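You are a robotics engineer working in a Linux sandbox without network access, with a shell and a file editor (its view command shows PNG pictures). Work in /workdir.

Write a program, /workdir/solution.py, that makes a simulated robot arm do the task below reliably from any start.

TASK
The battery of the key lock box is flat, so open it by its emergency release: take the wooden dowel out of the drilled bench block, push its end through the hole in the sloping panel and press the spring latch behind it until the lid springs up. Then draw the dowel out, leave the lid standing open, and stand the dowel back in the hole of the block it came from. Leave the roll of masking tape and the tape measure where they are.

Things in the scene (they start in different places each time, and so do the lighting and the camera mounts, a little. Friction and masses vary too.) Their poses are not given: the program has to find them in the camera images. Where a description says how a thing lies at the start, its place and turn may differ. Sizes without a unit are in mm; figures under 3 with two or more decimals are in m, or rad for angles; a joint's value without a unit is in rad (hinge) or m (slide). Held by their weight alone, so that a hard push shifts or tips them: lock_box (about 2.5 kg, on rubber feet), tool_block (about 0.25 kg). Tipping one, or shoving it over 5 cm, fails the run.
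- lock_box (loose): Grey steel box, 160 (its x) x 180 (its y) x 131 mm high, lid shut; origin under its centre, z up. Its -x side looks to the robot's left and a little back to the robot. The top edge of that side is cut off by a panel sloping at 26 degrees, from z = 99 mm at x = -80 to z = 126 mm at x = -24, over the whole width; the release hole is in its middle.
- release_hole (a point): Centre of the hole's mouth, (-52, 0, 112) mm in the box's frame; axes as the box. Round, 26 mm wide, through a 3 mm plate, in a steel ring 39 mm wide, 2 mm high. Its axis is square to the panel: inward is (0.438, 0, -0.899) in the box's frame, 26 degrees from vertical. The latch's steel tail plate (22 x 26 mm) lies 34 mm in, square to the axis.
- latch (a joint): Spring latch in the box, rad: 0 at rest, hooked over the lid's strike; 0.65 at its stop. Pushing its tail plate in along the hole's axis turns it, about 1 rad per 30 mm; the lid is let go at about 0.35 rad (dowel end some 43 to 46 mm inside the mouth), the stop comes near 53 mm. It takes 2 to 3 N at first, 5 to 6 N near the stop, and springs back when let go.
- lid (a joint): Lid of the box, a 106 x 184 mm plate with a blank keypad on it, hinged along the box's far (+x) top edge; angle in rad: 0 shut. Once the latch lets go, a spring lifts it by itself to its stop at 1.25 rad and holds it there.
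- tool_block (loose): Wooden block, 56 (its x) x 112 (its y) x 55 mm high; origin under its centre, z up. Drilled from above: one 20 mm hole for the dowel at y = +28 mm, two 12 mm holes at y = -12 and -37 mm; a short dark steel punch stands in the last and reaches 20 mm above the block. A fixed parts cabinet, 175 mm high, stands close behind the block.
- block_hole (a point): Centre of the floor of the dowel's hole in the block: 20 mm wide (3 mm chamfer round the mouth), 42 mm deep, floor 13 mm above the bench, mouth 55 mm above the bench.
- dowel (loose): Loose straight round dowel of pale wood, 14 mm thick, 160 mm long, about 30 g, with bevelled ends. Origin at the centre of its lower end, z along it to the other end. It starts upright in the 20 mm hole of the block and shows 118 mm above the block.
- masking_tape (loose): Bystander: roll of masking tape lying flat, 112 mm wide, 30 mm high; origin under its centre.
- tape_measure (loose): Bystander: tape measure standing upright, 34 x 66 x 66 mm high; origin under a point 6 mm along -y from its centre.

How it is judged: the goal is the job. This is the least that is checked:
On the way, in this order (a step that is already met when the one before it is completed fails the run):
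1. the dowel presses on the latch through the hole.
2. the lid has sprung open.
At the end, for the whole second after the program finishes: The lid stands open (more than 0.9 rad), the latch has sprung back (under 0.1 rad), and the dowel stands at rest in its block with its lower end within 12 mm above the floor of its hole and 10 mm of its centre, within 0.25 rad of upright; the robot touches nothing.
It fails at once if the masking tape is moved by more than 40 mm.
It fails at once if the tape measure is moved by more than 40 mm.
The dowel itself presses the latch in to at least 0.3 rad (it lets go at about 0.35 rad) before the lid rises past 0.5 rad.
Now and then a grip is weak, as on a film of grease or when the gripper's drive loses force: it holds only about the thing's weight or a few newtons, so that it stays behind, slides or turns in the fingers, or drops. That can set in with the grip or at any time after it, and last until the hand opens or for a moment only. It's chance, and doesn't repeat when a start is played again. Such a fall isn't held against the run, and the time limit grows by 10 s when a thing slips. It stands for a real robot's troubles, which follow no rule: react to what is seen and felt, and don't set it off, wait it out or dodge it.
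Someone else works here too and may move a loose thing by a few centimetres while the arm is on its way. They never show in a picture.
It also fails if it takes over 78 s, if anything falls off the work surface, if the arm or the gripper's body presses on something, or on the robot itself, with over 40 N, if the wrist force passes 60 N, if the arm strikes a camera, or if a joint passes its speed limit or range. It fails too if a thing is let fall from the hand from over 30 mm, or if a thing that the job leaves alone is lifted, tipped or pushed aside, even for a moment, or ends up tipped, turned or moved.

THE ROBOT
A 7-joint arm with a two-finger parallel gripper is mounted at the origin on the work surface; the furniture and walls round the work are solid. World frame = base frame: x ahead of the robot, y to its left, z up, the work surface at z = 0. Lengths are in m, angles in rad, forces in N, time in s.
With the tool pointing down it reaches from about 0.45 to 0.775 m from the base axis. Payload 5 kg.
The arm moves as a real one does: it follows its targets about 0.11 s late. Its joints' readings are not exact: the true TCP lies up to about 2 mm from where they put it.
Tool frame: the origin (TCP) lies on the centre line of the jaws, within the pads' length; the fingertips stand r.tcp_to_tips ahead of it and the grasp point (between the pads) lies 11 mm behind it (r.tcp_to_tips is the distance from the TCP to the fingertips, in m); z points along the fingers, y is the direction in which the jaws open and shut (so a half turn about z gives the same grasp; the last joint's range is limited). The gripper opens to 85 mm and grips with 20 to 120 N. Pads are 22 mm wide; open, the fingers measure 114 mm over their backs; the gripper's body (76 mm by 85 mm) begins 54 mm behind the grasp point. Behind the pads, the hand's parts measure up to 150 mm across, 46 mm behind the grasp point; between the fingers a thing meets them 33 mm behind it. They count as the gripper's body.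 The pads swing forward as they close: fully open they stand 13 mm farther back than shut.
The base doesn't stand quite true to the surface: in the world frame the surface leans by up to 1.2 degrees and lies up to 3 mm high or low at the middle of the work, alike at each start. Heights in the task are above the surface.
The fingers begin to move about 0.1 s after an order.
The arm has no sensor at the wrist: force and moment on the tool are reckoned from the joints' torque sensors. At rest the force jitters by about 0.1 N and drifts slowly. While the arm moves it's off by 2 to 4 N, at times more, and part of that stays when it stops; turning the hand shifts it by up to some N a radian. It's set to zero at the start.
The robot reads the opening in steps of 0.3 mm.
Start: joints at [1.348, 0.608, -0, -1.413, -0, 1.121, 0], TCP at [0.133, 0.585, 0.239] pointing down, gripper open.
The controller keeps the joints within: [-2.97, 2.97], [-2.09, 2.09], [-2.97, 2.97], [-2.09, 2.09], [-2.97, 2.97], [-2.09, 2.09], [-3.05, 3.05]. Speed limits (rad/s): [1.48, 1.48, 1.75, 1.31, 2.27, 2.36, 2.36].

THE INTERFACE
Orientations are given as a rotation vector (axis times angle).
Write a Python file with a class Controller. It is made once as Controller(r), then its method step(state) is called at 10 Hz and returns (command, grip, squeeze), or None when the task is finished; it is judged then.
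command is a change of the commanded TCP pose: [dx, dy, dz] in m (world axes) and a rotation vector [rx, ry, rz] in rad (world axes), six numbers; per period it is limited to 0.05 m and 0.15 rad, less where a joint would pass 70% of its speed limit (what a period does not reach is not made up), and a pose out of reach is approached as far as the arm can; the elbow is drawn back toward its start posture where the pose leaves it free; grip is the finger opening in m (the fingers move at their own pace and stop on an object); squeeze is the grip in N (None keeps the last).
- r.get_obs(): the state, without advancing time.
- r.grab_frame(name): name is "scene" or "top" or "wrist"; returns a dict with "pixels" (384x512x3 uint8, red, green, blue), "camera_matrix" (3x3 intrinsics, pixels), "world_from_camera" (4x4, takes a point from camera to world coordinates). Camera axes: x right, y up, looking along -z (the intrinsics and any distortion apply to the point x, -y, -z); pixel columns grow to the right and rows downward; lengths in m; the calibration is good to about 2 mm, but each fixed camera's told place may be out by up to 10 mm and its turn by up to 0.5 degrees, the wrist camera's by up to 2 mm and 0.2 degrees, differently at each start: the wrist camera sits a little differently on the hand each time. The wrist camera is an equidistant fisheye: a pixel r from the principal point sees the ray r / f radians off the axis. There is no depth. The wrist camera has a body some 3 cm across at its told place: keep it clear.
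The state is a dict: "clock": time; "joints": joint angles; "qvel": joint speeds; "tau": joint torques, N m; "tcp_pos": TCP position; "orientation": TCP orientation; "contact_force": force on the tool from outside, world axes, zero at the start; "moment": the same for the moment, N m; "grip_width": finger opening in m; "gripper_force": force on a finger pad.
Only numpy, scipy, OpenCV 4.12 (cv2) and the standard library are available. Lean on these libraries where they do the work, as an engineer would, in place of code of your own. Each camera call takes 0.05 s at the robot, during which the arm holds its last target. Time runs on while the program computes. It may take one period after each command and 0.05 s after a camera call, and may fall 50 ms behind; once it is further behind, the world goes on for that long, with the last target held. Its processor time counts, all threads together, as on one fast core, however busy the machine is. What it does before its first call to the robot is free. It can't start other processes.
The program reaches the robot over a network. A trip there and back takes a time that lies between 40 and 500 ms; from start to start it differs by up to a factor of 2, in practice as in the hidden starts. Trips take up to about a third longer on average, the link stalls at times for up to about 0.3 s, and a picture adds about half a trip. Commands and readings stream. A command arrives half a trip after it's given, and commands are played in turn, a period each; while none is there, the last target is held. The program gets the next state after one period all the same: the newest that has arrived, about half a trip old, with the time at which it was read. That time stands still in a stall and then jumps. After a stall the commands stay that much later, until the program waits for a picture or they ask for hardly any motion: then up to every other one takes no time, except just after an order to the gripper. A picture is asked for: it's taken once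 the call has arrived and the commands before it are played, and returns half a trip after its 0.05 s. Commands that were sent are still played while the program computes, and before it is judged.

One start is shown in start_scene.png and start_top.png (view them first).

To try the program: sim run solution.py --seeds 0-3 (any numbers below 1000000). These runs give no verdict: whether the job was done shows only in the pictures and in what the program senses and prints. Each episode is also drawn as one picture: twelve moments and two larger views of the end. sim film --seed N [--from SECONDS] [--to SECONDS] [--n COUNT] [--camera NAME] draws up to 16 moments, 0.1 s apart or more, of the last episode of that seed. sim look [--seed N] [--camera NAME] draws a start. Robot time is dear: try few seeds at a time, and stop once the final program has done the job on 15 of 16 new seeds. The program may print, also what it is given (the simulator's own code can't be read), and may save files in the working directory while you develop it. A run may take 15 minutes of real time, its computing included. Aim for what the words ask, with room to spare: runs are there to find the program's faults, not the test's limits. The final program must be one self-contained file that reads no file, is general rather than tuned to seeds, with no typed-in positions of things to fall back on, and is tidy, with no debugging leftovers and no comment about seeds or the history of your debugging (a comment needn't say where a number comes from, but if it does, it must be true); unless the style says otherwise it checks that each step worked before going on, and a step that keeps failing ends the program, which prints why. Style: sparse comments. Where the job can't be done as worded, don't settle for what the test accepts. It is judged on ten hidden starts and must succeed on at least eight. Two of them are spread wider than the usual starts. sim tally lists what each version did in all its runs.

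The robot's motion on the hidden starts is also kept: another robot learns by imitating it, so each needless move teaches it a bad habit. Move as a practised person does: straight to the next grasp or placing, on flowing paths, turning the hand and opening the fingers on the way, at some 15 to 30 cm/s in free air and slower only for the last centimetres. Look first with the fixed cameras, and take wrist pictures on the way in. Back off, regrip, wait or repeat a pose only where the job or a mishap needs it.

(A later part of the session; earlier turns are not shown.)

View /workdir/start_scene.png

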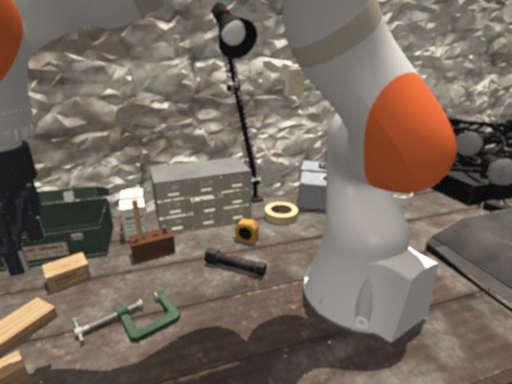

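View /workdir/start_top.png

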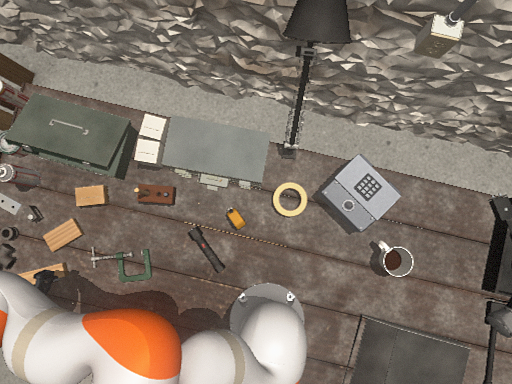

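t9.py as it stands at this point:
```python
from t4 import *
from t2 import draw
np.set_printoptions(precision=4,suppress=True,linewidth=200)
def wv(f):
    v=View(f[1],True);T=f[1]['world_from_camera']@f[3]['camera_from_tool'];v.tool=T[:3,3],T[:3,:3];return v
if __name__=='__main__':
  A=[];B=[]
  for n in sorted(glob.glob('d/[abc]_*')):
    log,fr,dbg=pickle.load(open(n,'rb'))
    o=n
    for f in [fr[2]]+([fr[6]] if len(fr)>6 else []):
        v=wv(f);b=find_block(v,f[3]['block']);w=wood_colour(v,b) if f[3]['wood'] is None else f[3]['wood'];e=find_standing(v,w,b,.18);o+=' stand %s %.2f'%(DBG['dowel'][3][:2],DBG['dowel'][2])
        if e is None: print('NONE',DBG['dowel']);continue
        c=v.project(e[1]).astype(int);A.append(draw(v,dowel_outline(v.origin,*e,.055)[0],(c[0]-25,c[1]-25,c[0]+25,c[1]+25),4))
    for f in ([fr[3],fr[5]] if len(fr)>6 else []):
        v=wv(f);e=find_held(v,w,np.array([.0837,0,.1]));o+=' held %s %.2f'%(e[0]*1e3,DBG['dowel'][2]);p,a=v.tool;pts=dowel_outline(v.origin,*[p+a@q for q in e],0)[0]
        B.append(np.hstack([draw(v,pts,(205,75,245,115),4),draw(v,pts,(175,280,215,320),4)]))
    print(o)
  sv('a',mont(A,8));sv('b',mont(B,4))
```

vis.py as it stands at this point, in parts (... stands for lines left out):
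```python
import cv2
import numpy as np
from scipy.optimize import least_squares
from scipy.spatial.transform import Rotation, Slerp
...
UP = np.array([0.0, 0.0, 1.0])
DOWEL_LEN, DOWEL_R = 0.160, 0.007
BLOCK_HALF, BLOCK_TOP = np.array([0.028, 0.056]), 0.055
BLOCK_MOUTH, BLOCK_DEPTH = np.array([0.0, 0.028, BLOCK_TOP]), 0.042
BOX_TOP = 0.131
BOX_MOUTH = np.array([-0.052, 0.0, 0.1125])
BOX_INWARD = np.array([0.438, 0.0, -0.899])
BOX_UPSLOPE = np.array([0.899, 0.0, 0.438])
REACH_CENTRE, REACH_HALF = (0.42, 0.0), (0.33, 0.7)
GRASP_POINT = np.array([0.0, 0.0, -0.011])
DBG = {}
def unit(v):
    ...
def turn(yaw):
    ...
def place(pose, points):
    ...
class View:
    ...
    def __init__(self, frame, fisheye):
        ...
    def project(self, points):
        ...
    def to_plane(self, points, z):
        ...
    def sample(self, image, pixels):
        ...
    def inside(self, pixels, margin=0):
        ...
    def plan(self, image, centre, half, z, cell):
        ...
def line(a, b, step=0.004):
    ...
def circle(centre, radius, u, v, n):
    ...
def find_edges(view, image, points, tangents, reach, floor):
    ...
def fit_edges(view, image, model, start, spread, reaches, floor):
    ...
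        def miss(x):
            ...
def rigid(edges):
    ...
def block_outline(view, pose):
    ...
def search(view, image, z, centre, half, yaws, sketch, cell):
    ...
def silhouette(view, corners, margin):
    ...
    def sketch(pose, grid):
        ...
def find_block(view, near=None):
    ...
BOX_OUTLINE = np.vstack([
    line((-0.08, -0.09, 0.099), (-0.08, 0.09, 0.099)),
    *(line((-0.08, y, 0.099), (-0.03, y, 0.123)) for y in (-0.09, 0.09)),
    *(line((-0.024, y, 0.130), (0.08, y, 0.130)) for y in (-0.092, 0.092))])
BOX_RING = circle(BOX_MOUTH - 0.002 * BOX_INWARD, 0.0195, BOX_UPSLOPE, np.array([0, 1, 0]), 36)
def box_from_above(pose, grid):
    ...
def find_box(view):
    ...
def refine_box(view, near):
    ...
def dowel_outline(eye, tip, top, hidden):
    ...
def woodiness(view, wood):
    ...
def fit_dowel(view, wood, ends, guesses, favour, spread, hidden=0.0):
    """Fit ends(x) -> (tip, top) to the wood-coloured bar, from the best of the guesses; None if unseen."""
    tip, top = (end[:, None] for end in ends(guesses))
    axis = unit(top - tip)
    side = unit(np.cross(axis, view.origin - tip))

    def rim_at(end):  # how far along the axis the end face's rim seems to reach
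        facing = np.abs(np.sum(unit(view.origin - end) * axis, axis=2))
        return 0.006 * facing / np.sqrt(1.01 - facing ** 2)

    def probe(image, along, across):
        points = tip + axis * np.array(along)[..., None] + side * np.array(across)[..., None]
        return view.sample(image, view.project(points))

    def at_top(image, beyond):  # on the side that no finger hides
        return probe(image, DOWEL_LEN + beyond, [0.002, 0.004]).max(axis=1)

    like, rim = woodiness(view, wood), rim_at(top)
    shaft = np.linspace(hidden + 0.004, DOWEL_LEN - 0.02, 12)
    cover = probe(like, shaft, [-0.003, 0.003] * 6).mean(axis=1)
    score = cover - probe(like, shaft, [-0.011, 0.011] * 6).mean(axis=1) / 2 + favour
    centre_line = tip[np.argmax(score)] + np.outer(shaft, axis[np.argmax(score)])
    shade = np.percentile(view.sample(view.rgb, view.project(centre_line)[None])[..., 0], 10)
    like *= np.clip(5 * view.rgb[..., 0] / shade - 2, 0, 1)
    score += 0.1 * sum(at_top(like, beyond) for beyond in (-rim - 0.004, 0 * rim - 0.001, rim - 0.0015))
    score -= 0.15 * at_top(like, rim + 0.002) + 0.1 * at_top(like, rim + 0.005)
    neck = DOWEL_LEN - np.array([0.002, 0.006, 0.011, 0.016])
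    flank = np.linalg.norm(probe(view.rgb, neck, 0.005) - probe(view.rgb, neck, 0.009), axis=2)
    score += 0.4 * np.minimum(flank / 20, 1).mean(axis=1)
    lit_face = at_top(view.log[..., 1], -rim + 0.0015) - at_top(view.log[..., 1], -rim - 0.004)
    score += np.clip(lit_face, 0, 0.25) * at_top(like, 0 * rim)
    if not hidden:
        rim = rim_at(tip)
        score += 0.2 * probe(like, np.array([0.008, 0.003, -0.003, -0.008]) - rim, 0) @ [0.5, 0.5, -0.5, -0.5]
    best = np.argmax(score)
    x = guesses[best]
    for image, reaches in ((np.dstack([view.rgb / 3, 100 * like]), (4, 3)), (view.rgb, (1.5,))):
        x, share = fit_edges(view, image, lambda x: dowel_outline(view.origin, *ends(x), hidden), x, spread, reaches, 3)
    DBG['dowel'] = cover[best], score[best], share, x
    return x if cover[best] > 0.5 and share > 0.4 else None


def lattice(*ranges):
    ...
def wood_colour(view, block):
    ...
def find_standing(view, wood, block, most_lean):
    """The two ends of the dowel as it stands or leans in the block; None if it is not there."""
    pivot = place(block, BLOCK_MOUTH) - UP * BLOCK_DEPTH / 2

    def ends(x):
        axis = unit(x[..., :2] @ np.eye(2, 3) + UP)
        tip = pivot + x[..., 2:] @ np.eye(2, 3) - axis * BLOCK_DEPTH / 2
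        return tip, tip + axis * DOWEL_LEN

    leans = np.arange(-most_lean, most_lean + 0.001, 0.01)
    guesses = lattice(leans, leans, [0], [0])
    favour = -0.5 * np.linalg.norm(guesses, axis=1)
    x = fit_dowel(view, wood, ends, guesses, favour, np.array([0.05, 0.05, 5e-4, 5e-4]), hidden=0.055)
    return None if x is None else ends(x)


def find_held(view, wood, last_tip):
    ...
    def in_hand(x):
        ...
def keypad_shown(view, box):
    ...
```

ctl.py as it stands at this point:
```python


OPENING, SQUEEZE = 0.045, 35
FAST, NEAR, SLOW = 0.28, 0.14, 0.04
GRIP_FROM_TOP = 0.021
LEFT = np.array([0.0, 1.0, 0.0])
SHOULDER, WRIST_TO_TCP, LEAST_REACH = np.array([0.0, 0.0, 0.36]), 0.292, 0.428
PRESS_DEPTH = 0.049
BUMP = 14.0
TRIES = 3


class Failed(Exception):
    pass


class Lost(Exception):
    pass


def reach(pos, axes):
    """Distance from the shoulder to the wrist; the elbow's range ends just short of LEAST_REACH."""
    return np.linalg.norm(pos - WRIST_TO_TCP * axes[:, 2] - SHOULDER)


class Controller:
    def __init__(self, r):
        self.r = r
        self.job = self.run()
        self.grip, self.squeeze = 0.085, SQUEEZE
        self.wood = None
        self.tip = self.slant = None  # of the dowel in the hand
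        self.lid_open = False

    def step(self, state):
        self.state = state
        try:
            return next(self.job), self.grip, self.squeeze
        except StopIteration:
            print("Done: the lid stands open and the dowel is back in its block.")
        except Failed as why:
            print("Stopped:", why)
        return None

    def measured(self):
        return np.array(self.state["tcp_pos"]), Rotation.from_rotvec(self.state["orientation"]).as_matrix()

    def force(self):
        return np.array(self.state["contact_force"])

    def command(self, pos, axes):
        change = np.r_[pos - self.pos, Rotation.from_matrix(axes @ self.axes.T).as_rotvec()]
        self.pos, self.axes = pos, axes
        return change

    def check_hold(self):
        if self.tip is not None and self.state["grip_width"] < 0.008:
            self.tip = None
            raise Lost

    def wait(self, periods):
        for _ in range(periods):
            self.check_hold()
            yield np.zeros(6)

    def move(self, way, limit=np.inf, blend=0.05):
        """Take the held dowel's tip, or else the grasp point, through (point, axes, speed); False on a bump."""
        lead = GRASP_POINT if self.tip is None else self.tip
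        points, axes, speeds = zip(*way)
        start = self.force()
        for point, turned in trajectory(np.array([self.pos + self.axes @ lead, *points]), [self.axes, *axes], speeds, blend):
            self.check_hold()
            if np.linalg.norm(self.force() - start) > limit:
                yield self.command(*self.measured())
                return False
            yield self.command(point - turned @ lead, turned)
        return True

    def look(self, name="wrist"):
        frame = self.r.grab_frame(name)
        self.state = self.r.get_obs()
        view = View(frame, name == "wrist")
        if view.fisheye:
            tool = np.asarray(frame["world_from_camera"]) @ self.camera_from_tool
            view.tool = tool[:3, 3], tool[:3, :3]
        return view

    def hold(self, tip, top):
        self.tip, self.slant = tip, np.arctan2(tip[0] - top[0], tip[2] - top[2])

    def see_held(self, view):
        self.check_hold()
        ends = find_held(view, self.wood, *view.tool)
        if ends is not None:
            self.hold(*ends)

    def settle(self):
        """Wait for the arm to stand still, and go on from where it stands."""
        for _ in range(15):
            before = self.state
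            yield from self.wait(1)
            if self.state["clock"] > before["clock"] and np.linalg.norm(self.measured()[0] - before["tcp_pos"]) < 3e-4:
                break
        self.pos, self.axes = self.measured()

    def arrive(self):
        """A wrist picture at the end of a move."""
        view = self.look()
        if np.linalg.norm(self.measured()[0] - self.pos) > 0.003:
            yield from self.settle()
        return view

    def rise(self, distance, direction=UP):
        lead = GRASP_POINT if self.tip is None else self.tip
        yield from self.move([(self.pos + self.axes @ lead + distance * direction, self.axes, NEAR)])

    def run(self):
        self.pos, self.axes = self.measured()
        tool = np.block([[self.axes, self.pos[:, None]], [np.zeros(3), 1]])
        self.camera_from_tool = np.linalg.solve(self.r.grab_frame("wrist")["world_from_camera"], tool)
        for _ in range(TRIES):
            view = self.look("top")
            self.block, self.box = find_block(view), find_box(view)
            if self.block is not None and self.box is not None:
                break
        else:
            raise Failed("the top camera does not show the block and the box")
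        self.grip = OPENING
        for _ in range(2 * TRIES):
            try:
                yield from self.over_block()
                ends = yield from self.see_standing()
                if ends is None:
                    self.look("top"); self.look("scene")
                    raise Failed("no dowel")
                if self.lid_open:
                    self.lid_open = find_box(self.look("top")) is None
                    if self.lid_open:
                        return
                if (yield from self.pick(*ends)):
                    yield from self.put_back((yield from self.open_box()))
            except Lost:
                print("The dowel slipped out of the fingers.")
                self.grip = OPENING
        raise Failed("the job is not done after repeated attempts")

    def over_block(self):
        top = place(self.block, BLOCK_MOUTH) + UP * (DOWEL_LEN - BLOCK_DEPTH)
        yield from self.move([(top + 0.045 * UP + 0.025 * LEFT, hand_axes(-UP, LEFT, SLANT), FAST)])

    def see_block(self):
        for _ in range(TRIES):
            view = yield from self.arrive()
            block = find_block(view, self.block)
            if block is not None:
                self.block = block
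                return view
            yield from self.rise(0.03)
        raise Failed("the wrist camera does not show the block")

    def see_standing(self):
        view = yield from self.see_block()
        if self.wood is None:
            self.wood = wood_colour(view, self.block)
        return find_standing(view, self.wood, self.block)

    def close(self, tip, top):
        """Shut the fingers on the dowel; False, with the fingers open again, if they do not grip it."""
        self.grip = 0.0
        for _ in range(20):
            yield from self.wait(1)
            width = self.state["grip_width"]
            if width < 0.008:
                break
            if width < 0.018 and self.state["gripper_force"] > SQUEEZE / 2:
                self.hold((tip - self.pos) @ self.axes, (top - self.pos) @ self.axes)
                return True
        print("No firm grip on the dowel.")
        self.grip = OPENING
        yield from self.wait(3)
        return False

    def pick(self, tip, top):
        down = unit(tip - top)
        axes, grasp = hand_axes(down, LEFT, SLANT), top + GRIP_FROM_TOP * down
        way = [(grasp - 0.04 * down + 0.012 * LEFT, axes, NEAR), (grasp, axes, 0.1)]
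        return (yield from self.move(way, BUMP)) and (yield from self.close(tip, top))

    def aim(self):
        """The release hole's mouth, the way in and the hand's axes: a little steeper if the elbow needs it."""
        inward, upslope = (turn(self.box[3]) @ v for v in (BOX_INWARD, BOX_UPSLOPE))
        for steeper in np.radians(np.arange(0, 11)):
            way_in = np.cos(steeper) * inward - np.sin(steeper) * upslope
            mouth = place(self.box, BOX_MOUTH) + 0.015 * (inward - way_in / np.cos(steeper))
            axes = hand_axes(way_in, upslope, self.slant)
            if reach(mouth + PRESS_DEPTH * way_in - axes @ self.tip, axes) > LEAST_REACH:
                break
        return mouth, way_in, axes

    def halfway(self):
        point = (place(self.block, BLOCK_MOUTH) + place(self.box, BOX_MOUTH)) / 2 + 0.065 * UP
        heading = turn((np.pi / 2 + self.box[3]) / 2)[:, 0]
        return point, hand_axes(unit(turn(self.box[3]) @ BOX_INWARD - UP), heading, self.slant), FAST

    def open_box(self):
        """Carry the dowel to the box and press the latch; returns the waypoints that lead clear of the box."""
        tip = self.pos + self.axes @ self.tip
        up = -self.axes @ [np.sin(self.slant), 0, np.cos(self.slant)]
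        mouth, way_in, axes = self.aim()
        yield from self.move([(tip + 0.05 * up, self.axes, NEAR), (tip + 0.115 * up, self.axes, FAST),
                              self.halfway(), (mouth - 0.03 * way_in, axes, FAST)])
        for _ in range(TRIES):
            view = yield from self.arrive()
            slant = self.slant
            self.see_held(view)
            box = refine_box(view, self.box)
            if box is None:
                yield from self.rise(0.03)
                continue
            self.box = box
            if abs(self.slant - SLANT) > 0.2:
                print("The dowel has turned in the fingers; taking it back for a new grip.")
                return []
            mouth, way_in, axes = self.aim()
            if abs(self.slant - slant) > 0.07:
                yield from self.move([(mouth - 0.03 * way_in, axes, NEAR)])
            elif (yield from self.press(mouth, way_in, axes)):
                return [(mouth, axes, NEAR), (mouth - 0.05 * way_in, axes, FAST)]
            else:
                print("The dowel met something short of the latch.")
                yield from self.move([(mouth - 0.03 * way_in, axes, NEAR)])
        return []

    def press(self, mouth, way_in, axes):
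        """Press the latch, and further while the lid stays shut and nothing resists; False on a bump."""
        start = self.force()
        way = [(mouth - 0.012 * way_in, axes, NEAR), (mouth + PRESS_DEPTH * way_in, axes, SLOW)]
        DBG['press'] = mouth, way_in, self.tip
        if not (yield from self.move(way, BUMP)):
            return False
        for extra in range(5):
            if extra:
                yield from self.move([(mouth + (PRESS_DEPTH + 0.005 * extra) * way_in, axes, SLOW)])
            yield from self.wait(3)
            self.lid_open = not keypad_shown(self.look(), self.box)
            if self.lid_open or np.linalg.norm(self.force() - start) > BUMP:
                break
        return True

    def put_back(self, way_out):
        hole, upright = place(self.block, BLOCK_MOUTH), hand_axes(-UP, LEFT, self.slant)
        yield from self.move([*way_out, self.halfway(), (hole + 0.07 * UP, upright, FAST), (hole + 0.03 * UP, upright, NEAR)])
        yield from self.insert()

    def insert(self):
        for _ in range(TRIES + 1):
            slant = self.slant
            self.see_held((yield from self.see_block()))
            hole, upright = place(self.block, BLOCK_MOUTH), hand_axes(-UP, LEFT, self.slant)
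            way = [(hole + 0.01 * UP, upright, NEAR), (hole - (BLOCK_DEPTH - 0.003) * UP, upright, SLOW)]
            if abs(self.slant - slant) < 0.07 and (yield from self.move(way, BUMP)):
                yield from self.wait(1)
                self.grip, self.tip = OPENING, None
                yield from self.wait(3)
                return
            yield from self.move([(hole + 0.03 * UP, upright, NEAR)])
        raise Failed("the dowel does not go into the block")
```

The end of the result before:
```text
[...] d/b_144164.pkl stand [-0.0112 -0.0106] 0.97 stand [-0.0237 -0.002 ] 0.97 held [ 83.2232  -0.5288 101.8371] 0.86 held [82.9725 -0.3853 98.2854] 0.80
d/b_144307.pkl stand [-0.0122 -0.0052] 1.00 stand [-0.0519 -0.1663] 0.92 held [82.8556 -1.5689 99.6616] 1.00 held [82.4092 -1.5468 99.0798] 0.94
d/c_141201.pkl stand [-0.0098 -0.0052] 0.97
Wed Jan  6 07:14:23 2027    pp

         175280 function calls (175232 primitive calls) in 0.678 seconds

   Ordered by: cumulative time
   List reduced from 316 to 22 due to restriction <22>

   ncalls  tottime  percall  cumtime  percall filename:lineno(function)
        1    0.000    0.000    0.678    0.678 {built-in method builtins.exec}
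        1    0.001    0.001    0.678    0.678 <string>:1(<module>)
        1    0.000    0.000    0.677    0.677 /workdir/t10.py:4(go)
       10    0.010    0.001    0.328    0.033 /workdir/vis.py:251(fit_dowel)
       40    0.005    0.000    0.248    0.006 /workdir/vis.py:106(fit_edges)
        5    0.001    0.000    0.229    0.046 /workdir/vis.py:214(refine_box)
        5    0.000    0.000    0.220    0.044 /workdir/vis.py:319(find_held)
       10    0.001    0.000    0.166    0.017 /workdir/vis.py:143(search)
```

```bash
cd /workdir; sed -i 's/^    best = np.argmax(score)$/&; DBG["L"] = dict(locals())/' vis.py; cat > t12.py <<'E'
from t9 import *
for n,i in (('b_144307',6),('a_141199',5),('b_143774',3)):
    log,fr,dbg=pickle.load(open('d/%s.pkl'%n,'rb'));f=fr[i];v=wv(f);w=fr[3][3]['wood']
    if i in(2,6):
        b=find_block(v,f[3]['block']);e=find_standing(v,w,b,.18)
    else:
        e=find_held(v,w,np.array([.0837,0,.1]))
    L=DBG['L'];g=L['guesses'];sc=L['score'];print(n,g[L['best']],DBG['dowel'][3]);rim=L['rim_at'](L['top']);at=L['at_top']
    for u in np.unique(g[:,1])[(slice(0,22,2) if i==6 else slice(8,17))]:
        k=np.argmax(np.where(g[:,1]==u,sc,-9));print(g[k,:2],round(sc[k],2),np.round([L['cover'][k],L['favour'][k],np.minimum(L['flank'][k]/20,1).mean(),L['lit_face'][k],rim[k,0]*1e3]+[at(L['like'],x)[k] for x in (-rim-.004,0*rim-.001,rim-.0015,rim+.002,rim+.005)],2))
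E
python3 t12.py
```

```text
b_144307 [-0.07 -0.18  0.    0.  ] [-0.0519 -0.1663 -0.0001  0.    ]
[-0.07 -0.18] 1.72 [ 1.   -0.1   1.    0.41  1.91  1.    1.    0.92  0.62  0.02]
[-0.08 -0.16] 1.67 [ 0.97 -0.09  1.    0.41  2.04  1.    1.    0.84  0.66  0.02]
[-0.08 -0.14] 1.45 [ 0.93 -0.08  0.83  0.17  2.2   1.    1.    0.92  0.9   0.03]
[-0.04 -0.12] 1.42 [ 1.   -0.06  0.93 -0.74  2.43  1.    1.    0.99  0.84  0.51]
[-0.05 -0.1 ] 1.41 [ 1.   -0.06  0.97 -0.76  2.59  1.    1.    1.    0.93  0.75]
[-0.02 -0.08] 1.43 [ 1.   -0.04  1.   -0.41  2.82  1.    1.    1.    1.    0.8 ]
[-0.04 -0.06] 1.44 [ 1.   -0.04  1.   -0.22  2.97  1.    1.    1.    1.    0.76]
[-0.02 -0.04] 1.54 [ 1.   -0.02  1.    0.11  3.2   1.    1.    1.    1.    1.  ]
[-0.01 -0.02] 1.69 [ 1.   -0.01  1.    0.28  3.43  1.    1.    1.    1.    1.  ]
[0. 0.] 1.68 [ 1.   -0.    1.    0.33  3.67  1.    1.    1.    1.    1.  ]
[0.   0.02] 1.63 [ 1.   -0.01  1.    0.21  3.9   1.    1.    1.    1.    1.  ]
a_141199 [0.6423 0.14   0.     0.    ] [ 0.6294  0.1412  0.     -0.0016]
[0.6702 0.132 ] 1.52 [ 0.97  0.    0.77 -0.84  1.1   1.    0.    0.    0.    0.  ]
[0.6702 0.134 ] 1.65 [ 1.    0.01  1.   -1.54  1.19  1.    0.    0.    0.    0.  ]
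[0.6562 0.136 ] 1.77 [ 1.    0.06  1.   -1.39  1.36  1.    1.    0.    0.    0.  ]
[0.6423 0.138 ] 2.2 [1.   0.11 1.   0.31 1.54 1.   1.   1.   0.   0.  ]
[0.6423 0.14  ] 2.21 [1.   0.11 1.   0.38 1.63 1.   1.   1.   0.   0.  ]
[0.6283 0.142 ] 1.93 [1.   0.05 1.   0.17 1.81 1.   1.   1.   1.   0.  ]
[0.6144 0.144 ] 1.61 [ 1.    0.01  1.   -0.    2.    1.    1.    1.    1.    1.  ]
[0.6004 0.146 ] 1.59 [1.   0.   1.   0.01 2.18 1.   1.   1.   1.   1.  ]
[0.6004 0.148 ] 1.56 [ 1.    0.    1.   -0.    2.27  1.    1.    1.    1.    1.  ]
b_143774 [0.6423 0.14   0.     0.    ] [ 0.6326  0.1411  0.0001 -0.0012]
[0.6842 0.132 ] 1.45 [1.   0.   0.88 0.39 1.01 0.05 0.   0.   0.   0.  ]
[0.6702 0.134 ] 1.63 [ 1.    0.01  1.   -0.76  1.19  1.    0.    0.    0.    0.  ]
[0.6562 0.136 ] 1.69 [ 1.    0.06  1.   -1.19  1.36  1.    0.06  0.    0.    0.01]
[0.6423 0.138 ] 1.94 [ 1.    0.11  1.   -0.14  1.54  1.    1.    1.    0.    0.  ]
[0.6423 0.14  ] 1.97 [1.   0.11 1.   0.02 1.63 1.   1.   1.   0.   0.  ]
[0.6283 0.142 ] 1.79 [1.   0.05 1.   0.05 1.81 1.   1.   1.   1.   0.  ]
[0.6283 0.144 ] 1.63 [1.   0.02 1.   0.   1.9  1.   1.   1.   1.   0.61]
[0.6144 0.146 ] 1.58 [1.   0.   1.   0.01 2.09 1.   1.   1.   1.   1.  ]
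[0.6004 0.148 ] 1.58 [1.   0.   1.   0.01 2.27 1.   1.   1.   1.   1.  ]
```

```bash
cd /workdir; sed -i 's/; DBG\["L"\] = dict(locals())//; s/100 \* like\]), (4, 3))/100 * like]), (7, 3))/; s/favour = -0.5 \* np.linalg.norm/favour = -np.linalg.norm/' vis.py; python3 t9.py
```

```text
d/a_141199.pkl stand [-0.0201 -0.0614] 0.87 stand [-0.0122 -0.0232] 0.87 held [83.2437 -1.3587 99.448 ] 0.94 held [82.9063 -1.3528 99.1716] 0.94
d/a_141970.pkl stand [-0.0113  0.004 ] 0.97 stand [-0.0167 -0.0027] 1.00 held [83.1827  0.3646 99.9478] 1.00 held [ 83.4813   0.3434 100.1047] 1.00
d/a_143946.pkl stand [-0.0093 -0.009 ] 1.00 stand [-0.0084 -0.003 ] 1.00 held [82.9449 -0.1355 99.6788] 1.00 held [ 83.3289  -0.3216 100.1196] 1.00
d/a_144520.pkl stand [-0.0159 -0.0118] 0.97 stand [-0.0157  0.0112] 1.00 held [82.1495  0.0096 99.1496] 0.94 held [83.0084  0.13   99.0003] 0.98
d/b_140830.pkl stand [-0.0155 -0.0138] 1.00 stand [-0.0143  0.0305] 0.87 held [83.2072 -0.3774 99.1955] 0.98 held [83.0394 -0.3813 98.7653] 0.92
d/b_141129.pkl stand [-0.0182  0.0021] 0.92 stand [-0.011   0.0243] 1.00 held [ 83.5856   0.264  100.1221] 0.98 held [ 83.9443   0.6186 100.4662] 0.94
d/b_141177.pkl stand [-0.0103 -0.0037] 0.97 stand [-0.0136 -0.01  ] 1.00 held [83.0473  0.2312 99.0037] 0.96 held [83.363   0.2363 99.2921] 0.98
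d/b_143248.pkl stand [-0.0131  0.0045] 1.00 stand [-0.0106  0.023 ] 1.00 held [83.2577  0.3797 99.3726] 1.00 held [83.4646  0.3398 99.7037] 0.96
d/b_143774.pkl stand [-0.0167 -0.0088] 0.97 stand [-0.0167 -0.0076] 0.85 held [83.2188 -1.0284 99.1285] 1.00 held [83.665  -1.0175 99.4366] 1.00
d/b_144164.pkl stand [-0.0113 -0.0106] 0.97 stand [-0.0237 -0.0021] 0.97 held [83.0783 -0.3187 98.6441] 0.96 held [82.9762 -0.3868 98.3134] 0.82
d/b_144307.pkl stand [-0.0124 -0.0052] 1.00 stand [-0.0153 -0.0127] 1.00 held [82.8485 -1.5809 99.6565] 1.00 held [82.4079 -1.5424 99.0682] 0.96
d/c_141201.pkl stand [-0.0097 -0.0053] 0.97
```

```bash
cd /workdir; python3 - <<'E'
s=open('vis.py').read()
s=s.replace("    return None if x is None else ends(x)\n","    return None if x is None else ends(np.clip(x, -most_lean, most_lean))\n")
open('vis.py','w').write(s)
s=open('ctl.py').read()
s=s.replace("SQUEEZE = 0.045, 35","SQUEEZE = 0.045, 20").replace("FAST, NEAR, SLOW = 0.28, 0.14, 0.04","FAST, NEAR, SLOW, CREEP = 0.28, 0.14, 0.05, 0.025").replace("BUMP = 14.0","BUMP = 13.0")
s=s.replace("find_held(view, self.wood, *view.tool)","find_held(view, self.wood, self.tip)")
s=s.replace('''        if self.wood is None:
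            self.wood = wood_colour(view, self.block)
        return find_standing(view, self.wood, self.block)''','''        untouched = self.wood is None
        if untouched:
            self.wood = wood_colour(view, self.block)
        return find_standing(view, self.wood, self.block, 0.025 if untouched else 0.16)''')
i=s.index("                              self.halfway(), (mouth - 0.03");j=s.index("        for extra in range(5)")
s=s[:i]+'''                              self.halfway(), (mouth - 0.04 * way_in, axes, FAST)])
        for _ in range(3 * TRIES):
            view = yield from self.arrive()
            self.see_held(view)
            box = refine_box(view, self.box)
            if box is None:
                yield from self.rise(0.03)
                continue
            self.box = box
            mouth, way_in, axes = self.aim()
            near, clear = mouth - 0.008 * way_in, mouth - 0.025 * way_in
            tip = self.pos + self.axes @ self.tip
            if abs(self.slant - SLANT) > 0.2:
                print("The dowel has turned in the fingers; taking it back for a new grip.")
                break
            if np.linalg.norm(tip - near) > 0.005:
                gap = (mouth - tip) @ way_in
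                back = [(tip - (0.02 - gap) * way_in, self.axes, NEAR)] if gap < 0.015 else []
                yield from self.move([*back, (near - 0.012 * way_in, axes, NEAR), (near, axes, SLOW)])
            elif (yield from self.press(mouth, way_in, axes)):
                return [(mouth, axes, NEAR), (mouth - 0.05 * way_in, axes, FAST)]
            else:
                print("The dowel met something short of the latch.")
                yield from self.move([(clear, axes, NEAR)])
        return [(self.pos + self.axes @ self.tip + 0.04 * UP, self.axes, NEAR)]

    def press(self, mouth, way_in, axes):
        """Press the latch, and further while the lid stays shut and nothing resists; False on a bump."""
        start = self.force()
        way = [(mouth + depth * way_in, axes, speed) for depth, speed in ((-0.002, CREEP), (0.01, CREEP), (PRESS_DEPTH, SLOW))]
        DBG['press'] = mouth, way_in, self.tip
        if not (yield from self.move(way, BUMP)):
            return False
'''+s[j:]
s=s.replace("way = [(hole + 0.01 * UP, upright, NEAR), (hole - (BLOCK_DEPTH - 0.003) * UP, upright, SLOW)]",
"way = [(hole + height * UP, upright, speed)\n                   for height, speed in ((0.006, NEAR), (-0.01, CREEP), (0.003 - BLOCK_DEPTH, SLOW))]")
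open('ctl.py','w').write(s)
E
cat > h_miss.py <<'E'
_D = Controller
class Controller(_D):
    n = 0
    def press(s, mouth, way_in, axes):
        s.n += 1
        if s.n == 1:
            mouth = mouth + 0.028 * axes[:, 1]
            yield from s.move([(mouth - 0.008 * way_in, axes, NEAR)])
        return (yield from super().press(mouth, way_in, axes))
E
cat > h_drop.py <<'E'
_D = Controller
class Controller(_D):
    k = 0
    def step(s, st):
        c = super().step(st)
        if c is not None and s.tip is not None and (s.k or s.pos[1] < DROP_Y):
            s.k += 1
            if s.k < 4: return c[0], 0.024, c[2]
        return c
E
(cat vis.py mot.py ctl.py dev.py h_miss.py; echo "TAG='m'") > probe.py; sim run probe.py --seeds 10,11 | grep -v drawn
(cat vis.py mot.py ctl.py dev.py h_drop.py; echo "TAG='x';DROP_Y=0.2") > probe.py; sim run probe.py --seeds 12
(cat vis.py mot.py ctl.py dev.py; echo "TAG='e'") > probe.py; sim run probe.py --seeds 13,15,16| grep -v drawn
```

```text
seed 10: ran (23.08 s, 0.43 s of it while the program computed)
  peaks (forces smoothed over 0.04 s; joint_speed as a share of its limit): {'wrist_N': 52.92, 'joint_speed': 0.41}
  printed:
      held 4.2 [ 83.7   0.  100. ] out 139.0 slant 37.0
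      held 7.9 [83.8 -1.2 99. ] out 138.3 slant 37.2
      held 9.0 [83.  -1.3 99.7] out 138.4 slant 36.8
    The dowel met something short of the latch.
      held 11.4 [81.7 -1.3 95. ] out 133.8 slant 37.6
      held 12.2 [81.7 -1.3 95.2] out 134.0 slant 37.5
      held 18.4 [81.9 -1.4 95. ] out 133.9 slant 37.7
    Done: the lid stands open and the dowel is back in its block.
    /workdir/d/m_144307.pkl
seed 11: ran (22.77 s, 0.33 s of it while the program computed)
  peaks (forces smoothed over 0.04 s; joint_speed as a share of its limit): {'wrist_N': 45.59, 'joint_speed': 0.48}
  printed:
      held 3.6 [ 83.7  -0.  100. ] out 139.0 slant 37.0
      held 7.4 [83.9  0.3 99.6] out 138.8 slant 37.2
      held 8.5 [84.   0.3 99.7] out 138.9 slant 37.2
    The dowel met something short of the latch.
      held 10.7 [82.3  0.6 95.3] out 134.4 slant 37.7
      held 11.5 [82.3  0.6 95.2] out 134.4 slant 37.7
      held 17.9 [82.3  0.9 96.2] out 135.2 slant 37.4
    Done: the lid stands open and the dowel is back in its block.
    /workdir/d/m_141129.pkl
2 run
seed 12: ran (10.21 s)
  peaks (forces smoothed over 0.04 s; joint_speed as a share of its limit): {'wrist_N': 4.79, 'joint_speed': 0.3}
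  printed:
      held 4.5 [ 83.7  -0.  100. ] out 139.0 slant 37.0
    The dowel slipped out of the fingers.
    Stopped: no dowel
    /workdir/d/x_144164.pkl
seed 12 drawn, picture: /workdir/pics/film_37_12.png
1 run
seed 13: ran (22.09 s, 0.2 s of it while the program computed)
  peaks (forces smoothed over 0.04 s; joint_speed as a share of its limit): {'wrist_N': 4.75, 'joint_speed': 0.43}; upsets: ['lock_box was moved 32 mm at 9.0 s']
  printed:
      held 4.4 [ 83.7  -0.  100. ] out 139.0 slant 37.0
      held 8.2 [82.6  0.8 99.7] out 138.1 slant 36.7
      held 9.3 [82.5  0.8 99.6] out 138.0 slant 36.6
      held 10.5 [82.7  0.8 99.7] out 138.2 slant 36.7
      held 17.0 [82.8  0.8 99.8] out 138.3 slant 36.7
    Done: the lid stands open and the dowel is back in its block.
    /workdir/d/e_142188.pkl
seed 15: ran (20.62 s, 0.28 s of it while the program computed)
  peaks (forces smoothed over 0.04 s; joint_speed as a share of its limit): {'wrist_N': 5.1, 'joint_speed': 0.41}
  printed:
      held 4.3 [ 83.7   0.  100. ] out 139.0 slant 37.0
      held 8.1 [83.4 -2.1 99.5] out 138.4 slant 37.0
      held 9.2 [ 83.   -2.2 100.1] out 138.7 slant 36.8
      held 15.7 [82.2 -2.2 98.8] out 137.2 slant 36.8
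    Done: the lid stands open and the dowel is back in its block.
    /workdir/d/e_141201.pkl
seed 16: ran (21.2 s, 0.37 s of it while the program computed)
  peaks (forces smoothed over 0.04 s; joint_speed as a share of its limit): {'wrist_N': 4.64, 'joint_speed': 0.49}; upsets: ['lock_box was moved 20 mm at 8.8 s']
  printed:
      held 4.2 [ 83.7   0.  100. ] out 139.0 slant 37.0
      held 7.9 [ 83.5  -0.3 101.1] out 139.7 slant 36.7
      held 9.1 [ 83.4  -0.3 100.8] out 139.5 slant 36.8
      held 10.1 [ 83.8  -0.3 100.6] out 139.6 slant 37.0
      held 16.2 [ 83.4  -0.2 100.6] out 139.3 slant 36.8
    Done: the lid stands open and the dowel is back in its block.
    /workdir/d/e_144277.pkl
3 run
```

View /workdir/pics/film_37_12.png

```bash
cd /workdir; for p in "17 0.3" "18 0.05" "19 -0.1" "14 -0.19"; do set -- $p; (cat vis.py mot.py ctl.py dev.py h_drop.py; echo "TAG='x';DROP_Y=$2") > probe.py; sim run probe.py --seeds $1 | grep -v drawn; done
cat > t13.py <<'E'
from t9 import *
A=[]
for n in sorted(glob.glob('d/x_*')):
    log,fr,dbg=pickle.load(open(n,'rb'))
    t=[f for f in fr if f[0]=='top'][-1];v=View(t[1],False);print(n)
    A+=[cv2.resize(t[1]['pixels'][120:312,150:406],None,fx=2,fy=2,interpolation=cv2.INTER_CUBIC),fr[-1][1]['pixels'],[f for f in fr if f[0]=='wrist'][-1][1]['pixels']]
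sv('a',mont(A,3))
E
python3 t13.py
```

View /workdir/pics/a.png

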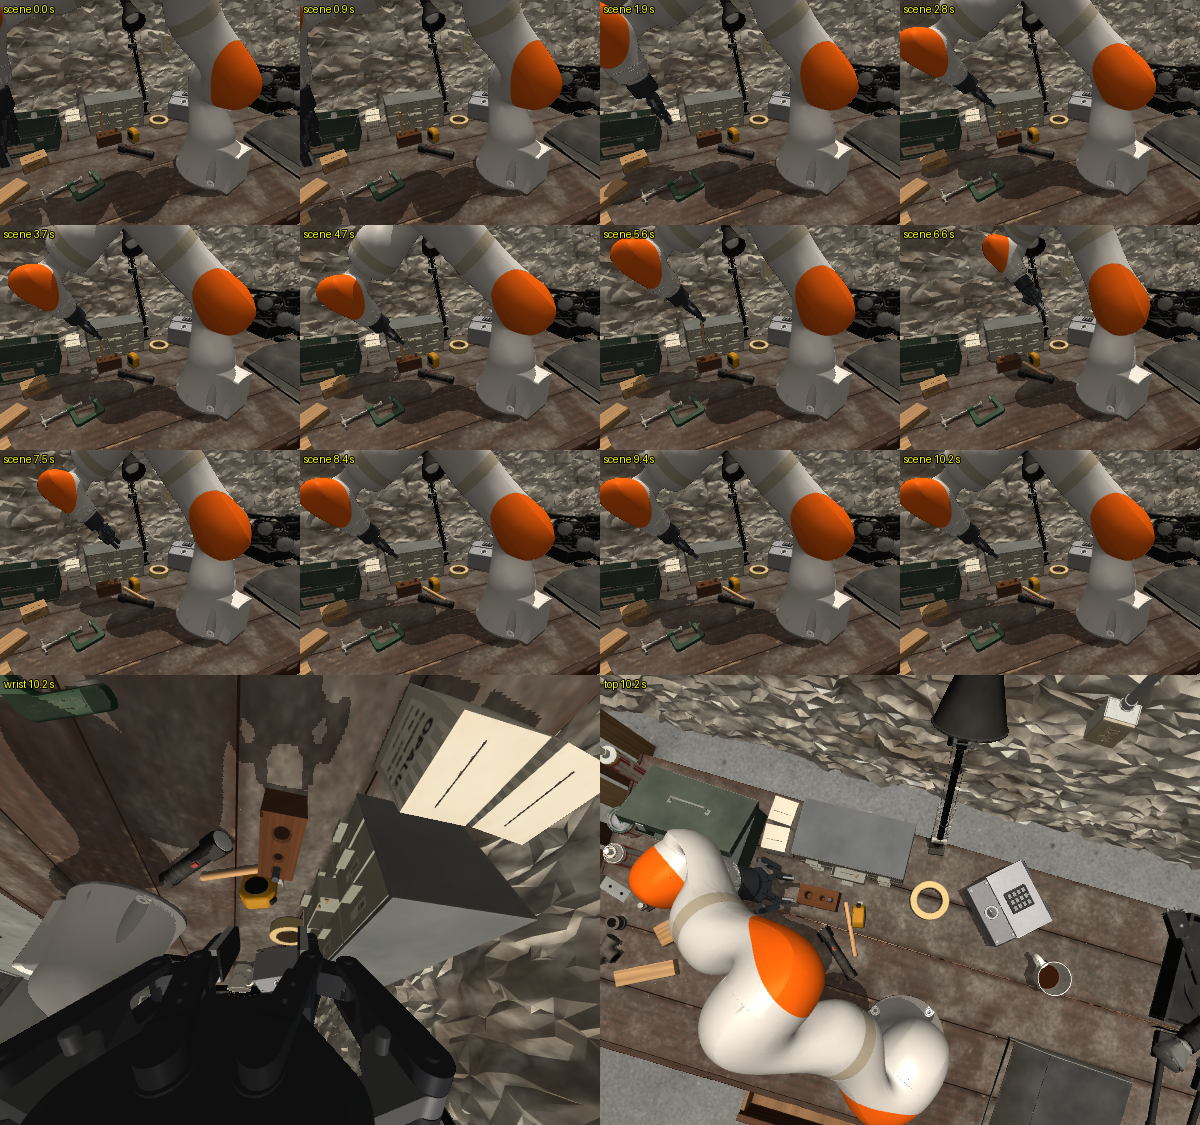

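```text
seed 17: ran (20.22 s, 0.42 s of it while the program computed)
  peaks (forces smoothed over 0.04 s; joint_speed as a share of its limit): {'wrist_N': 3.24, 'joint_speed': 0.48}
  printed:
      held 4.2 [ 83.7  -0.  100. ] out 139.0 slant 37.0
      held 7.8 [ 98.   -0.2 128.2] out 170.2 slant 35.2
      held 8.9 [ 97.3  -0.3 128.8] out 170.4 slant 34.8
      held 15.3 [ 94.5  -0.9 134.8] out 173.8 slant 32.9
    Done: the lid stands open and the dowel is back in its block.
    /workdir/d/x_140830.pkl
1 run
seed 18: ran (11.26 s)
  peaks (forces smoothed over 0.04 s; joint_speed as a share of its limit): {'wrist_N': 5.02, 'joint_speed': 0.36}
  printed:
      held 4.1 [ 83.7   0.  100. ] out 139.0 slant 37.0
    The dowel slipped out of the fingers.
    Stopped: no dowel
    /workdir/d/x_143248.pkl
1 run
seed 19: ran (12.77 s, 0.07 s of it while the program computed)
  peaks (forces smoothed over 0.04 s; joint_speed as a share of its limit): {'wrist_N': 1.74, 'joint_speed': 0.56}
  printed:
      held 4.0 [ 83.7   0.  100. ] out 139.0 slant 37.0
    The dowel slipped out of the fingers.
    Stopped: no dowel
    /workdir/d/x_143774.pkl
1 run
seed 14: ran (13.14 s)
  peaks (forces smoothed over 0.04 s; joint_speed as a share of its limit): {'wrist_N': 1.84, 'joint_speed': 0.56}
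  printed:
      held 3.9 [ 83.7  -0.  100. ] out 139.0 slant 37.0
    The dowel slipped out of the fingers.
    Stopped: no dowel
    /workdir/d/x_141177.pkl
1 run
d/x_140830.pkl
d/x_141177.pkl
d/x_143248.pkl
d/x_143774.pkl
d/x_144164.pkl
```

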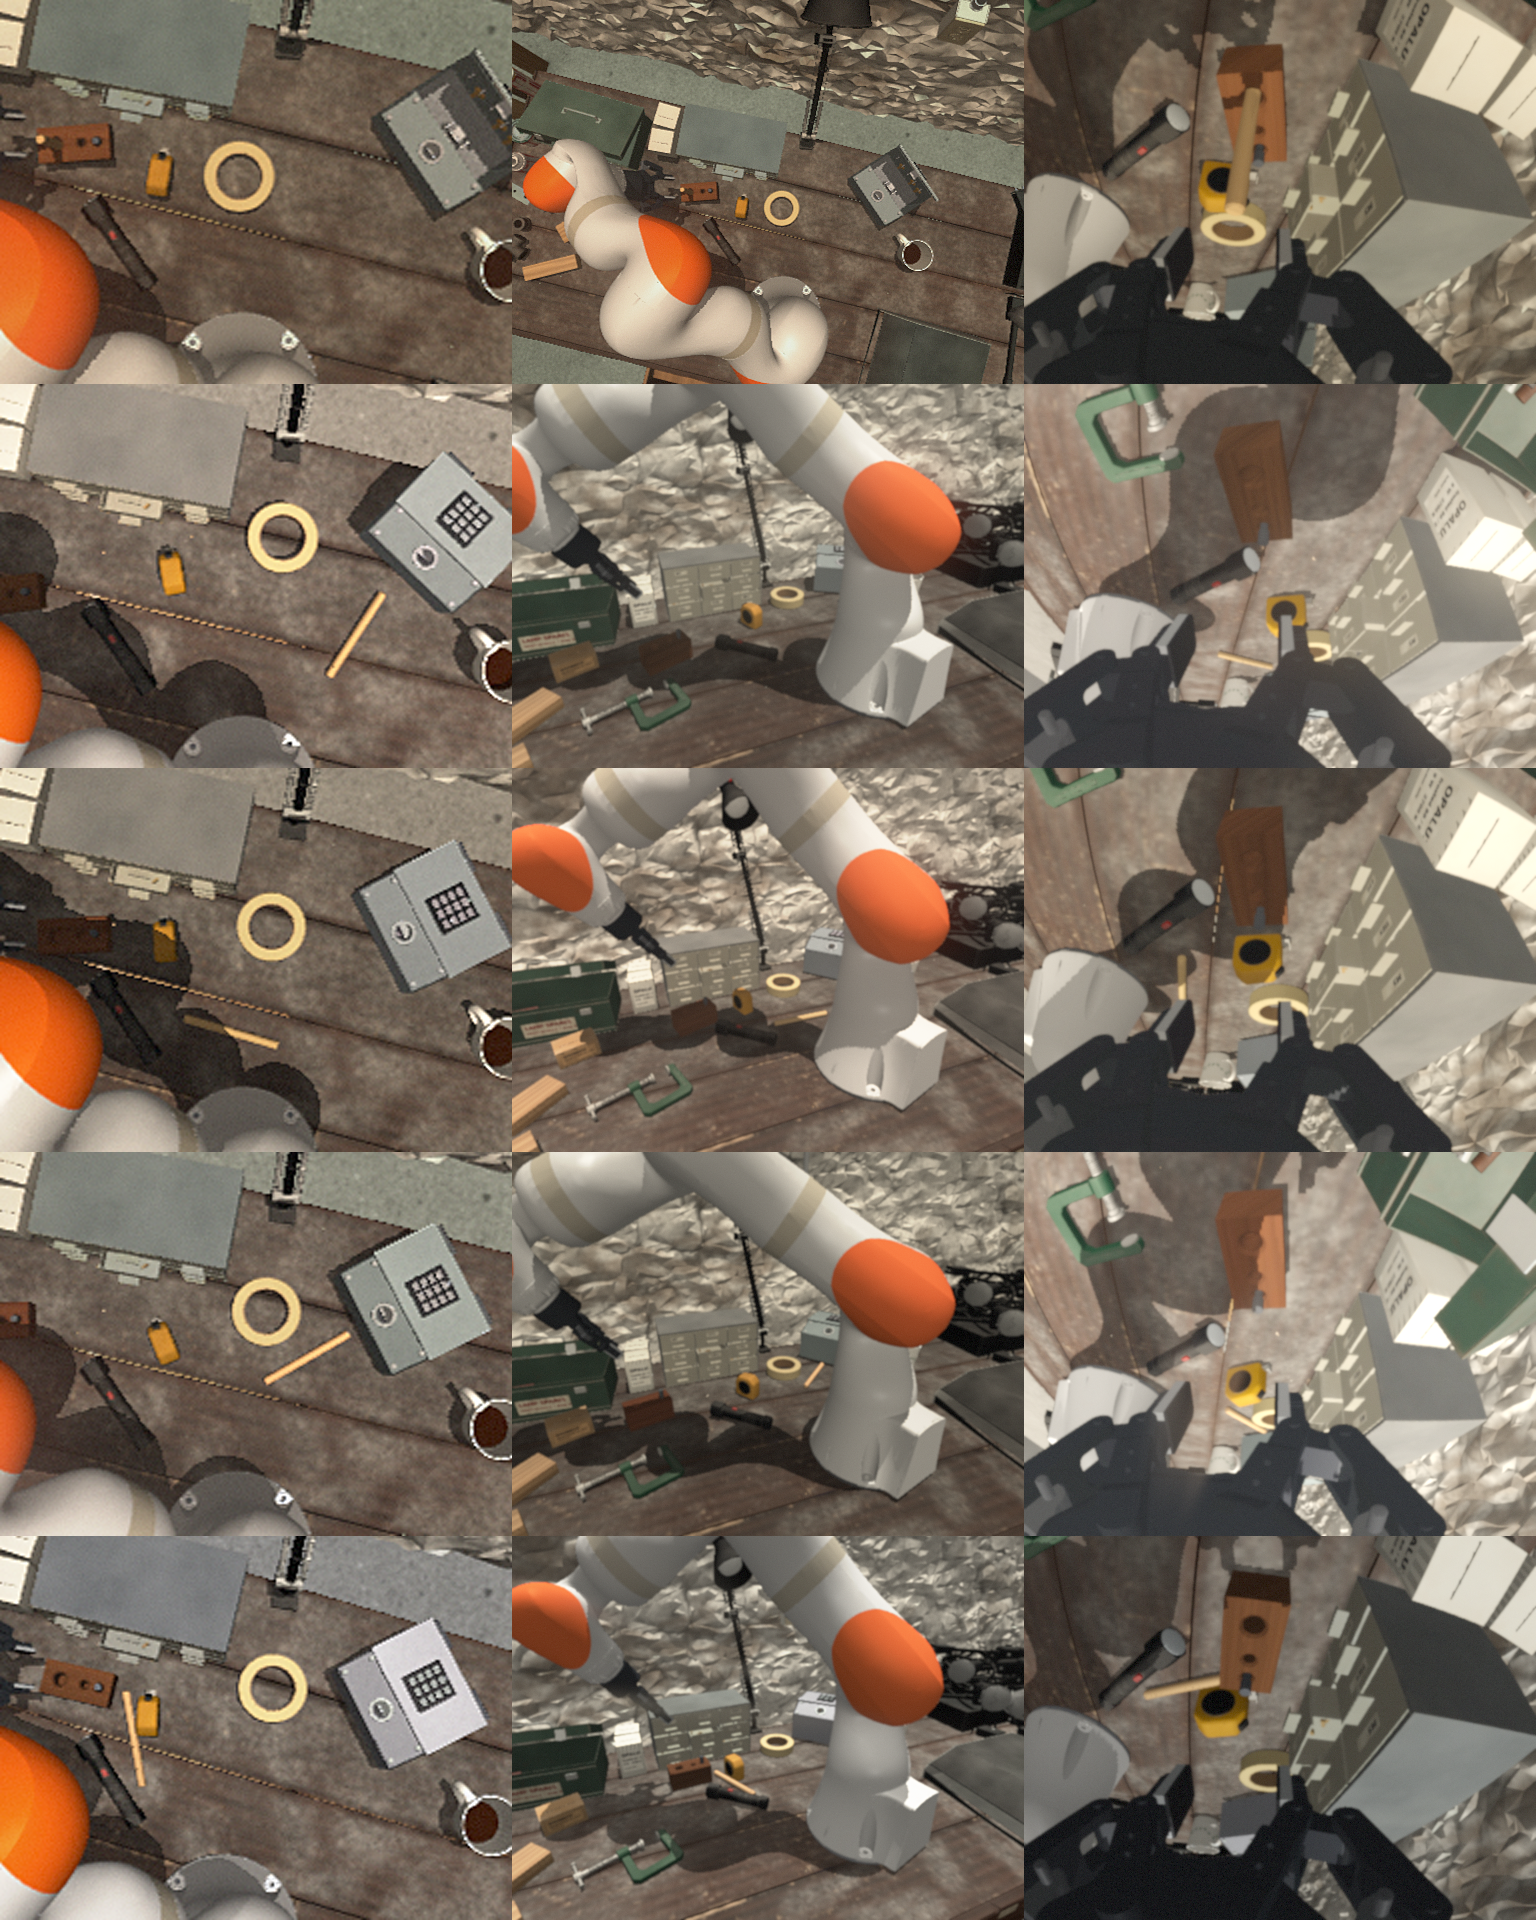

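```bash
cd /workdir; sed -i 's/0.05, 0.025$/0.05, 0.02/' ctl.py; (cat vis.py mot.py ctl.py dev.py; echo "TAG='f'") > probe.py; sim run probe.py --seeds 20-31 | grep -v drawn
```

```text
seed 20: ran (21.6 s, 0.47 s of it while the program computed)
  peaks (forces smoothed over 0.04 s; joint_speed as a share of its limit): {'wrist_N': 42.35, 'joint_speed': 0.48}; upsets: ['lock_box was moved 26 mm at 8.7 s']
  printed:
      held 4.4 [ 83.7   0.  100. ] out 139.0 slant 37.0
      held 8.1 [ 83.7   0.1 100. ] out 139.0 slant 37.0
      held 9.1 [ 83.4   0.  100.1] out 139.0 slant 36.8
      held 10.3 [83.9  0.1 99.6] out 138.8 slant 37.1
      held 16.6 [ 83.5  -0.  100.2] out 139.0 slant 36.9
    Done: the lid stands open and the dowel is back in its block.
    /workdir/d/f_144058.pkl
seed 21: ran (20.19 s, 0.34 s of it while the program computed)
  peaks (forces smoothed over 0.04 s; joint_speed as a share of its limit): {'wrist_N': 4.74, 'joint_speed': 0.4}
  printed:
      held 4.2 [ 83.7  -0.  100. ] out 139.0 slant 37.0
      held 7.8 [82.9  0.1 99.9] out 138.5 slant 36.8
      held 8.8 [83.   0.  99.5] out 138.2 slant 36.9
      held 15.3 [82.7 -0.1 99.9] out 138.3 slant 36.7
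    Done: the lid stands open and the dowel is back in its block.
    /workdir/d/f_145105.pkl
seed 22: ran (20.27 s, 0.53 s of it while the program computed)
  peaks (forces smoothed over 0.04 s; joint_speed as a share of its limit): {'wrist_N': 4.62, 'joint_speed': 0.44}
  printed:
      held 4.0 [ 83.7   0.  100. ] out 139.0 slant 37.0
      held 7.9 [8.300e+01 1.000e-01 1.001e+02] out 138.7 slant 36.8
      held 9.0 [ 83.2   0.1 100. ] out 138.7 slant 36.9
      held 15.3 [82.3  0.1 99.3] out 137.6 slant 36.8
    Done: the lid stands open and the dowel is back in its block.
    /workdir/d/f_144859.pkl
seed 23: ran (21.37 s, 0.42 s of it while the program computed)
  peaks (forces smoothed over 0.04 s; joint_speed as a share of its limit): {'wrist_N': 12.72, 'joint_speed': 0.42}; upsets: ['lock_box was moved 27 mm at 8.2 s']
  printed:
      held 3.8 [ 83.7   0.  100. ] out 139.0 slant 37.0
      held 7.7 [84.1 -0.1 99.4] out 138.8 slant 37.2
      held 8.7 [83.9 -0.1 99.7] out 138.9 slant 37.2
      held 9.9 [84.4  0.  99.2] out 138.8 slant 37.4
      held 16.4 [84.6  0.1 99.7] out 139.3 slant 37.4
    Done: the lid stands open and the dowel is back in its block.
    /workdir/d/f_144031.pkl
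seed 24: ran (22.45 s, 0.5 s of it while the program computed)
  peaks (forces smoothed over 0.04 s; joint_speed as a share of its limit): {'wrist_N': 5.0, 'joint_speed': 0.47}; upsets: ['lock_box was moved 35 mm at 8.9 s']
  printed:
      held 4.2 [ 83.7   0.  100. ] out 139.0 slant 37.0
      held 8.0 [82.4 -1.7 99.3] out 137.7 slant 36.7
      held 9.3 [82.3 -1.8 99.5] out 137.8 slant 36.7
      held 10.6 [82.6 -1.8 99.7] out 138.2 slant 36.7
      held 17.3 [82.4 -1.8 99.4] out 137.8 slant 36.7
    Done: the lid stands open and the dowel is back in its block.
    /workdir/d/f_141797.pkl
seed 25: ran (20.56 s, 0.48 s of it while the program computed)
  peaks (forces smoothed over 0.04 s; joint_speed as a share of its limit): {'wrist_N': 4.72, 'joint_speed': 0.49}
  printed:
      held 4.2 [ 83.7   0.  100. ] out 139.0 slant 37.0
      held 7.9 [83.2 -1.5 99.6] out 138.4 slant 36.9
      held 9.1 [83.4 -1.5 99.7] out 138.6 slant 36.9
      held 15.5 [83.1 -1.2 99.4] out 138.2 slant 36.9
    Done: the lid stands open and the dowel is back in its block.
    /workdir/d/f_143065.pkl
seed 26: ran (20.81 s, 0.52 s of it while the program computed)
  peaks (forces smoothed over 0.04 s; joint_speed as a share of its limit): {'wrist_N': 4.77, 'joint_speed': 0.5}
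  printed:
      held 4.2 [ 83.7  -0.  100. ] out 139.0 slant 37.0
      held 7.9 [83.7 -0.7 98.9] out 138.1 slant 37.3
      held 9.0 [83.7 -0.7 98.9] out 138.1 slant 37.3
      held 15.5 [83.9 -0.7 98.7] out 138.1 slant 37.3
    Done: the lid stands open and the dowel is back in its block.
    /workdir/d/f_143062.pkl
seed 27: ran (24.83 s, 0.54 s of it while the program computed)
  peaks (forces smoothed over 0.04 s; joint_speed as a share of its limit): {'wrist_N': 58.81, 'joint_speed': 0.48}; upsets: ['lock_box was moved 32 mm at 8.6 s']
  printed:
      held 4.1 [ 83.7   0.  100. ] out 139.0 slant 37.0
      held 8.0 [ 82.7   0.8 100. ] out 138.4 slant 36.7
      held 9.1 [82.2  0.8 99.7] out 137.9 slant 36.6
      held 10.4 [80.6  1.2 98.7] out 136.1 slant 36.3
    The dowel met something short of the latch.
      held 11.9 [ 68.9   1.4 107.6] out 137.2 slant 30.2
      held 13.0 [ 69.4   1.3 107.4] out 137.3 slant 30.4
      held 19.6 [ 69.1   1.3 107.4] out 137.1 slant 30.3
    Done: the lid stands open and the dowel is back in its block.
    /workdir/d/f_144891.pkl
seed 28: ran (20.34 s, 0.78 s of it while the program computed)
  peaks (forces smoothed over 0.04 s; joint_speed as a share of its limit): {'wrist_N': 4.68, 'joint_speed': 0.43}
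  printed:
      held 3.9 [ 83.7  -0.  100. ] out 139.0 slant 37.0
      held 7.5 [83.2 -0.8 99.4] out 138.2 slant 37.0
      held 8.6 [83.1 -0.8 99.9] out 138.6 slant 36.9
      held 15.2 [ 82.6  -0.9 100.1] out 138.5 slant 36.6
    Done: the lid stands open and the dowel is back in its block.
    /workdir/d/f_141543.pkl
seed 29: ran (21.12 s, 0.43 s of it while the program computed)
  peaks (forces smoothed over 0.04 s; joint_speed as a share of its limit): {'wrist_N': 4.82, 'joint_speed': 0.42}
  printed:
      held 4.6 [ 83.7   0.  100. ] out 139.0 slant 37.0
      held 8.2 [83.6 -0.2 98.4] out 137.7 slant 37.4
      held 9.4 [83.5 -0.3 98.6] out 137.7 slant 37.3
      held 16.0 [83.5 -0.3 98.6] out 137.8 slant 37.4
    Done: the lid stands open and the dowel is back in its block.
    /workdir/d/f_142466.pkl
seed 30: ran (19.94 s, 0.42 s of it while the program computed)
  peaks (forces smoothed over 0.04 s; joint_speed as a share of its limit): {'wrist_N': 4.67, 'joint_speed': 0.46}
  printed:
      held 4.2 [ 83.7  -0.  100. ] out 139.0 slant 37.0
      held 7.6 [83.3 -0.2 99.1] out 138.1 slant 37.1
      held 8.7 [83.5 -0.2 99.1] out 138.2 slant 37.2
      held 14.9 [83.  -0.3 98.8] out 137.6 slant 37.1
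    Done: the lid stands open and the dowel is back in its block.
    /workdir/d/f_143100.pkl
seed 31: ran (21.9 s, 0.46 s of it while the program computed)
  peaks (forces smoothed over 0.04 s; joint_speed as a share of its limit): {'wrist_N': 4.64, 'joint_speed': 0.46}
  printed:
      held 5.0 [ 83.7  -0.  100. ] out 139.0 slant 37.0
      held 8.6 [82.6  1.3 99.1] out 137.7 slant 36.9
      held 10.1 [83.1  1.3 98.8] out 137.7 slant 37.1
      held 16.6 [82.8  1.3 98.6] out 137.4 slant 37.1
    Done: the lid stands open and the dowel is back in its block.
    /workdir/d/f_143846.pkl
12 run
```

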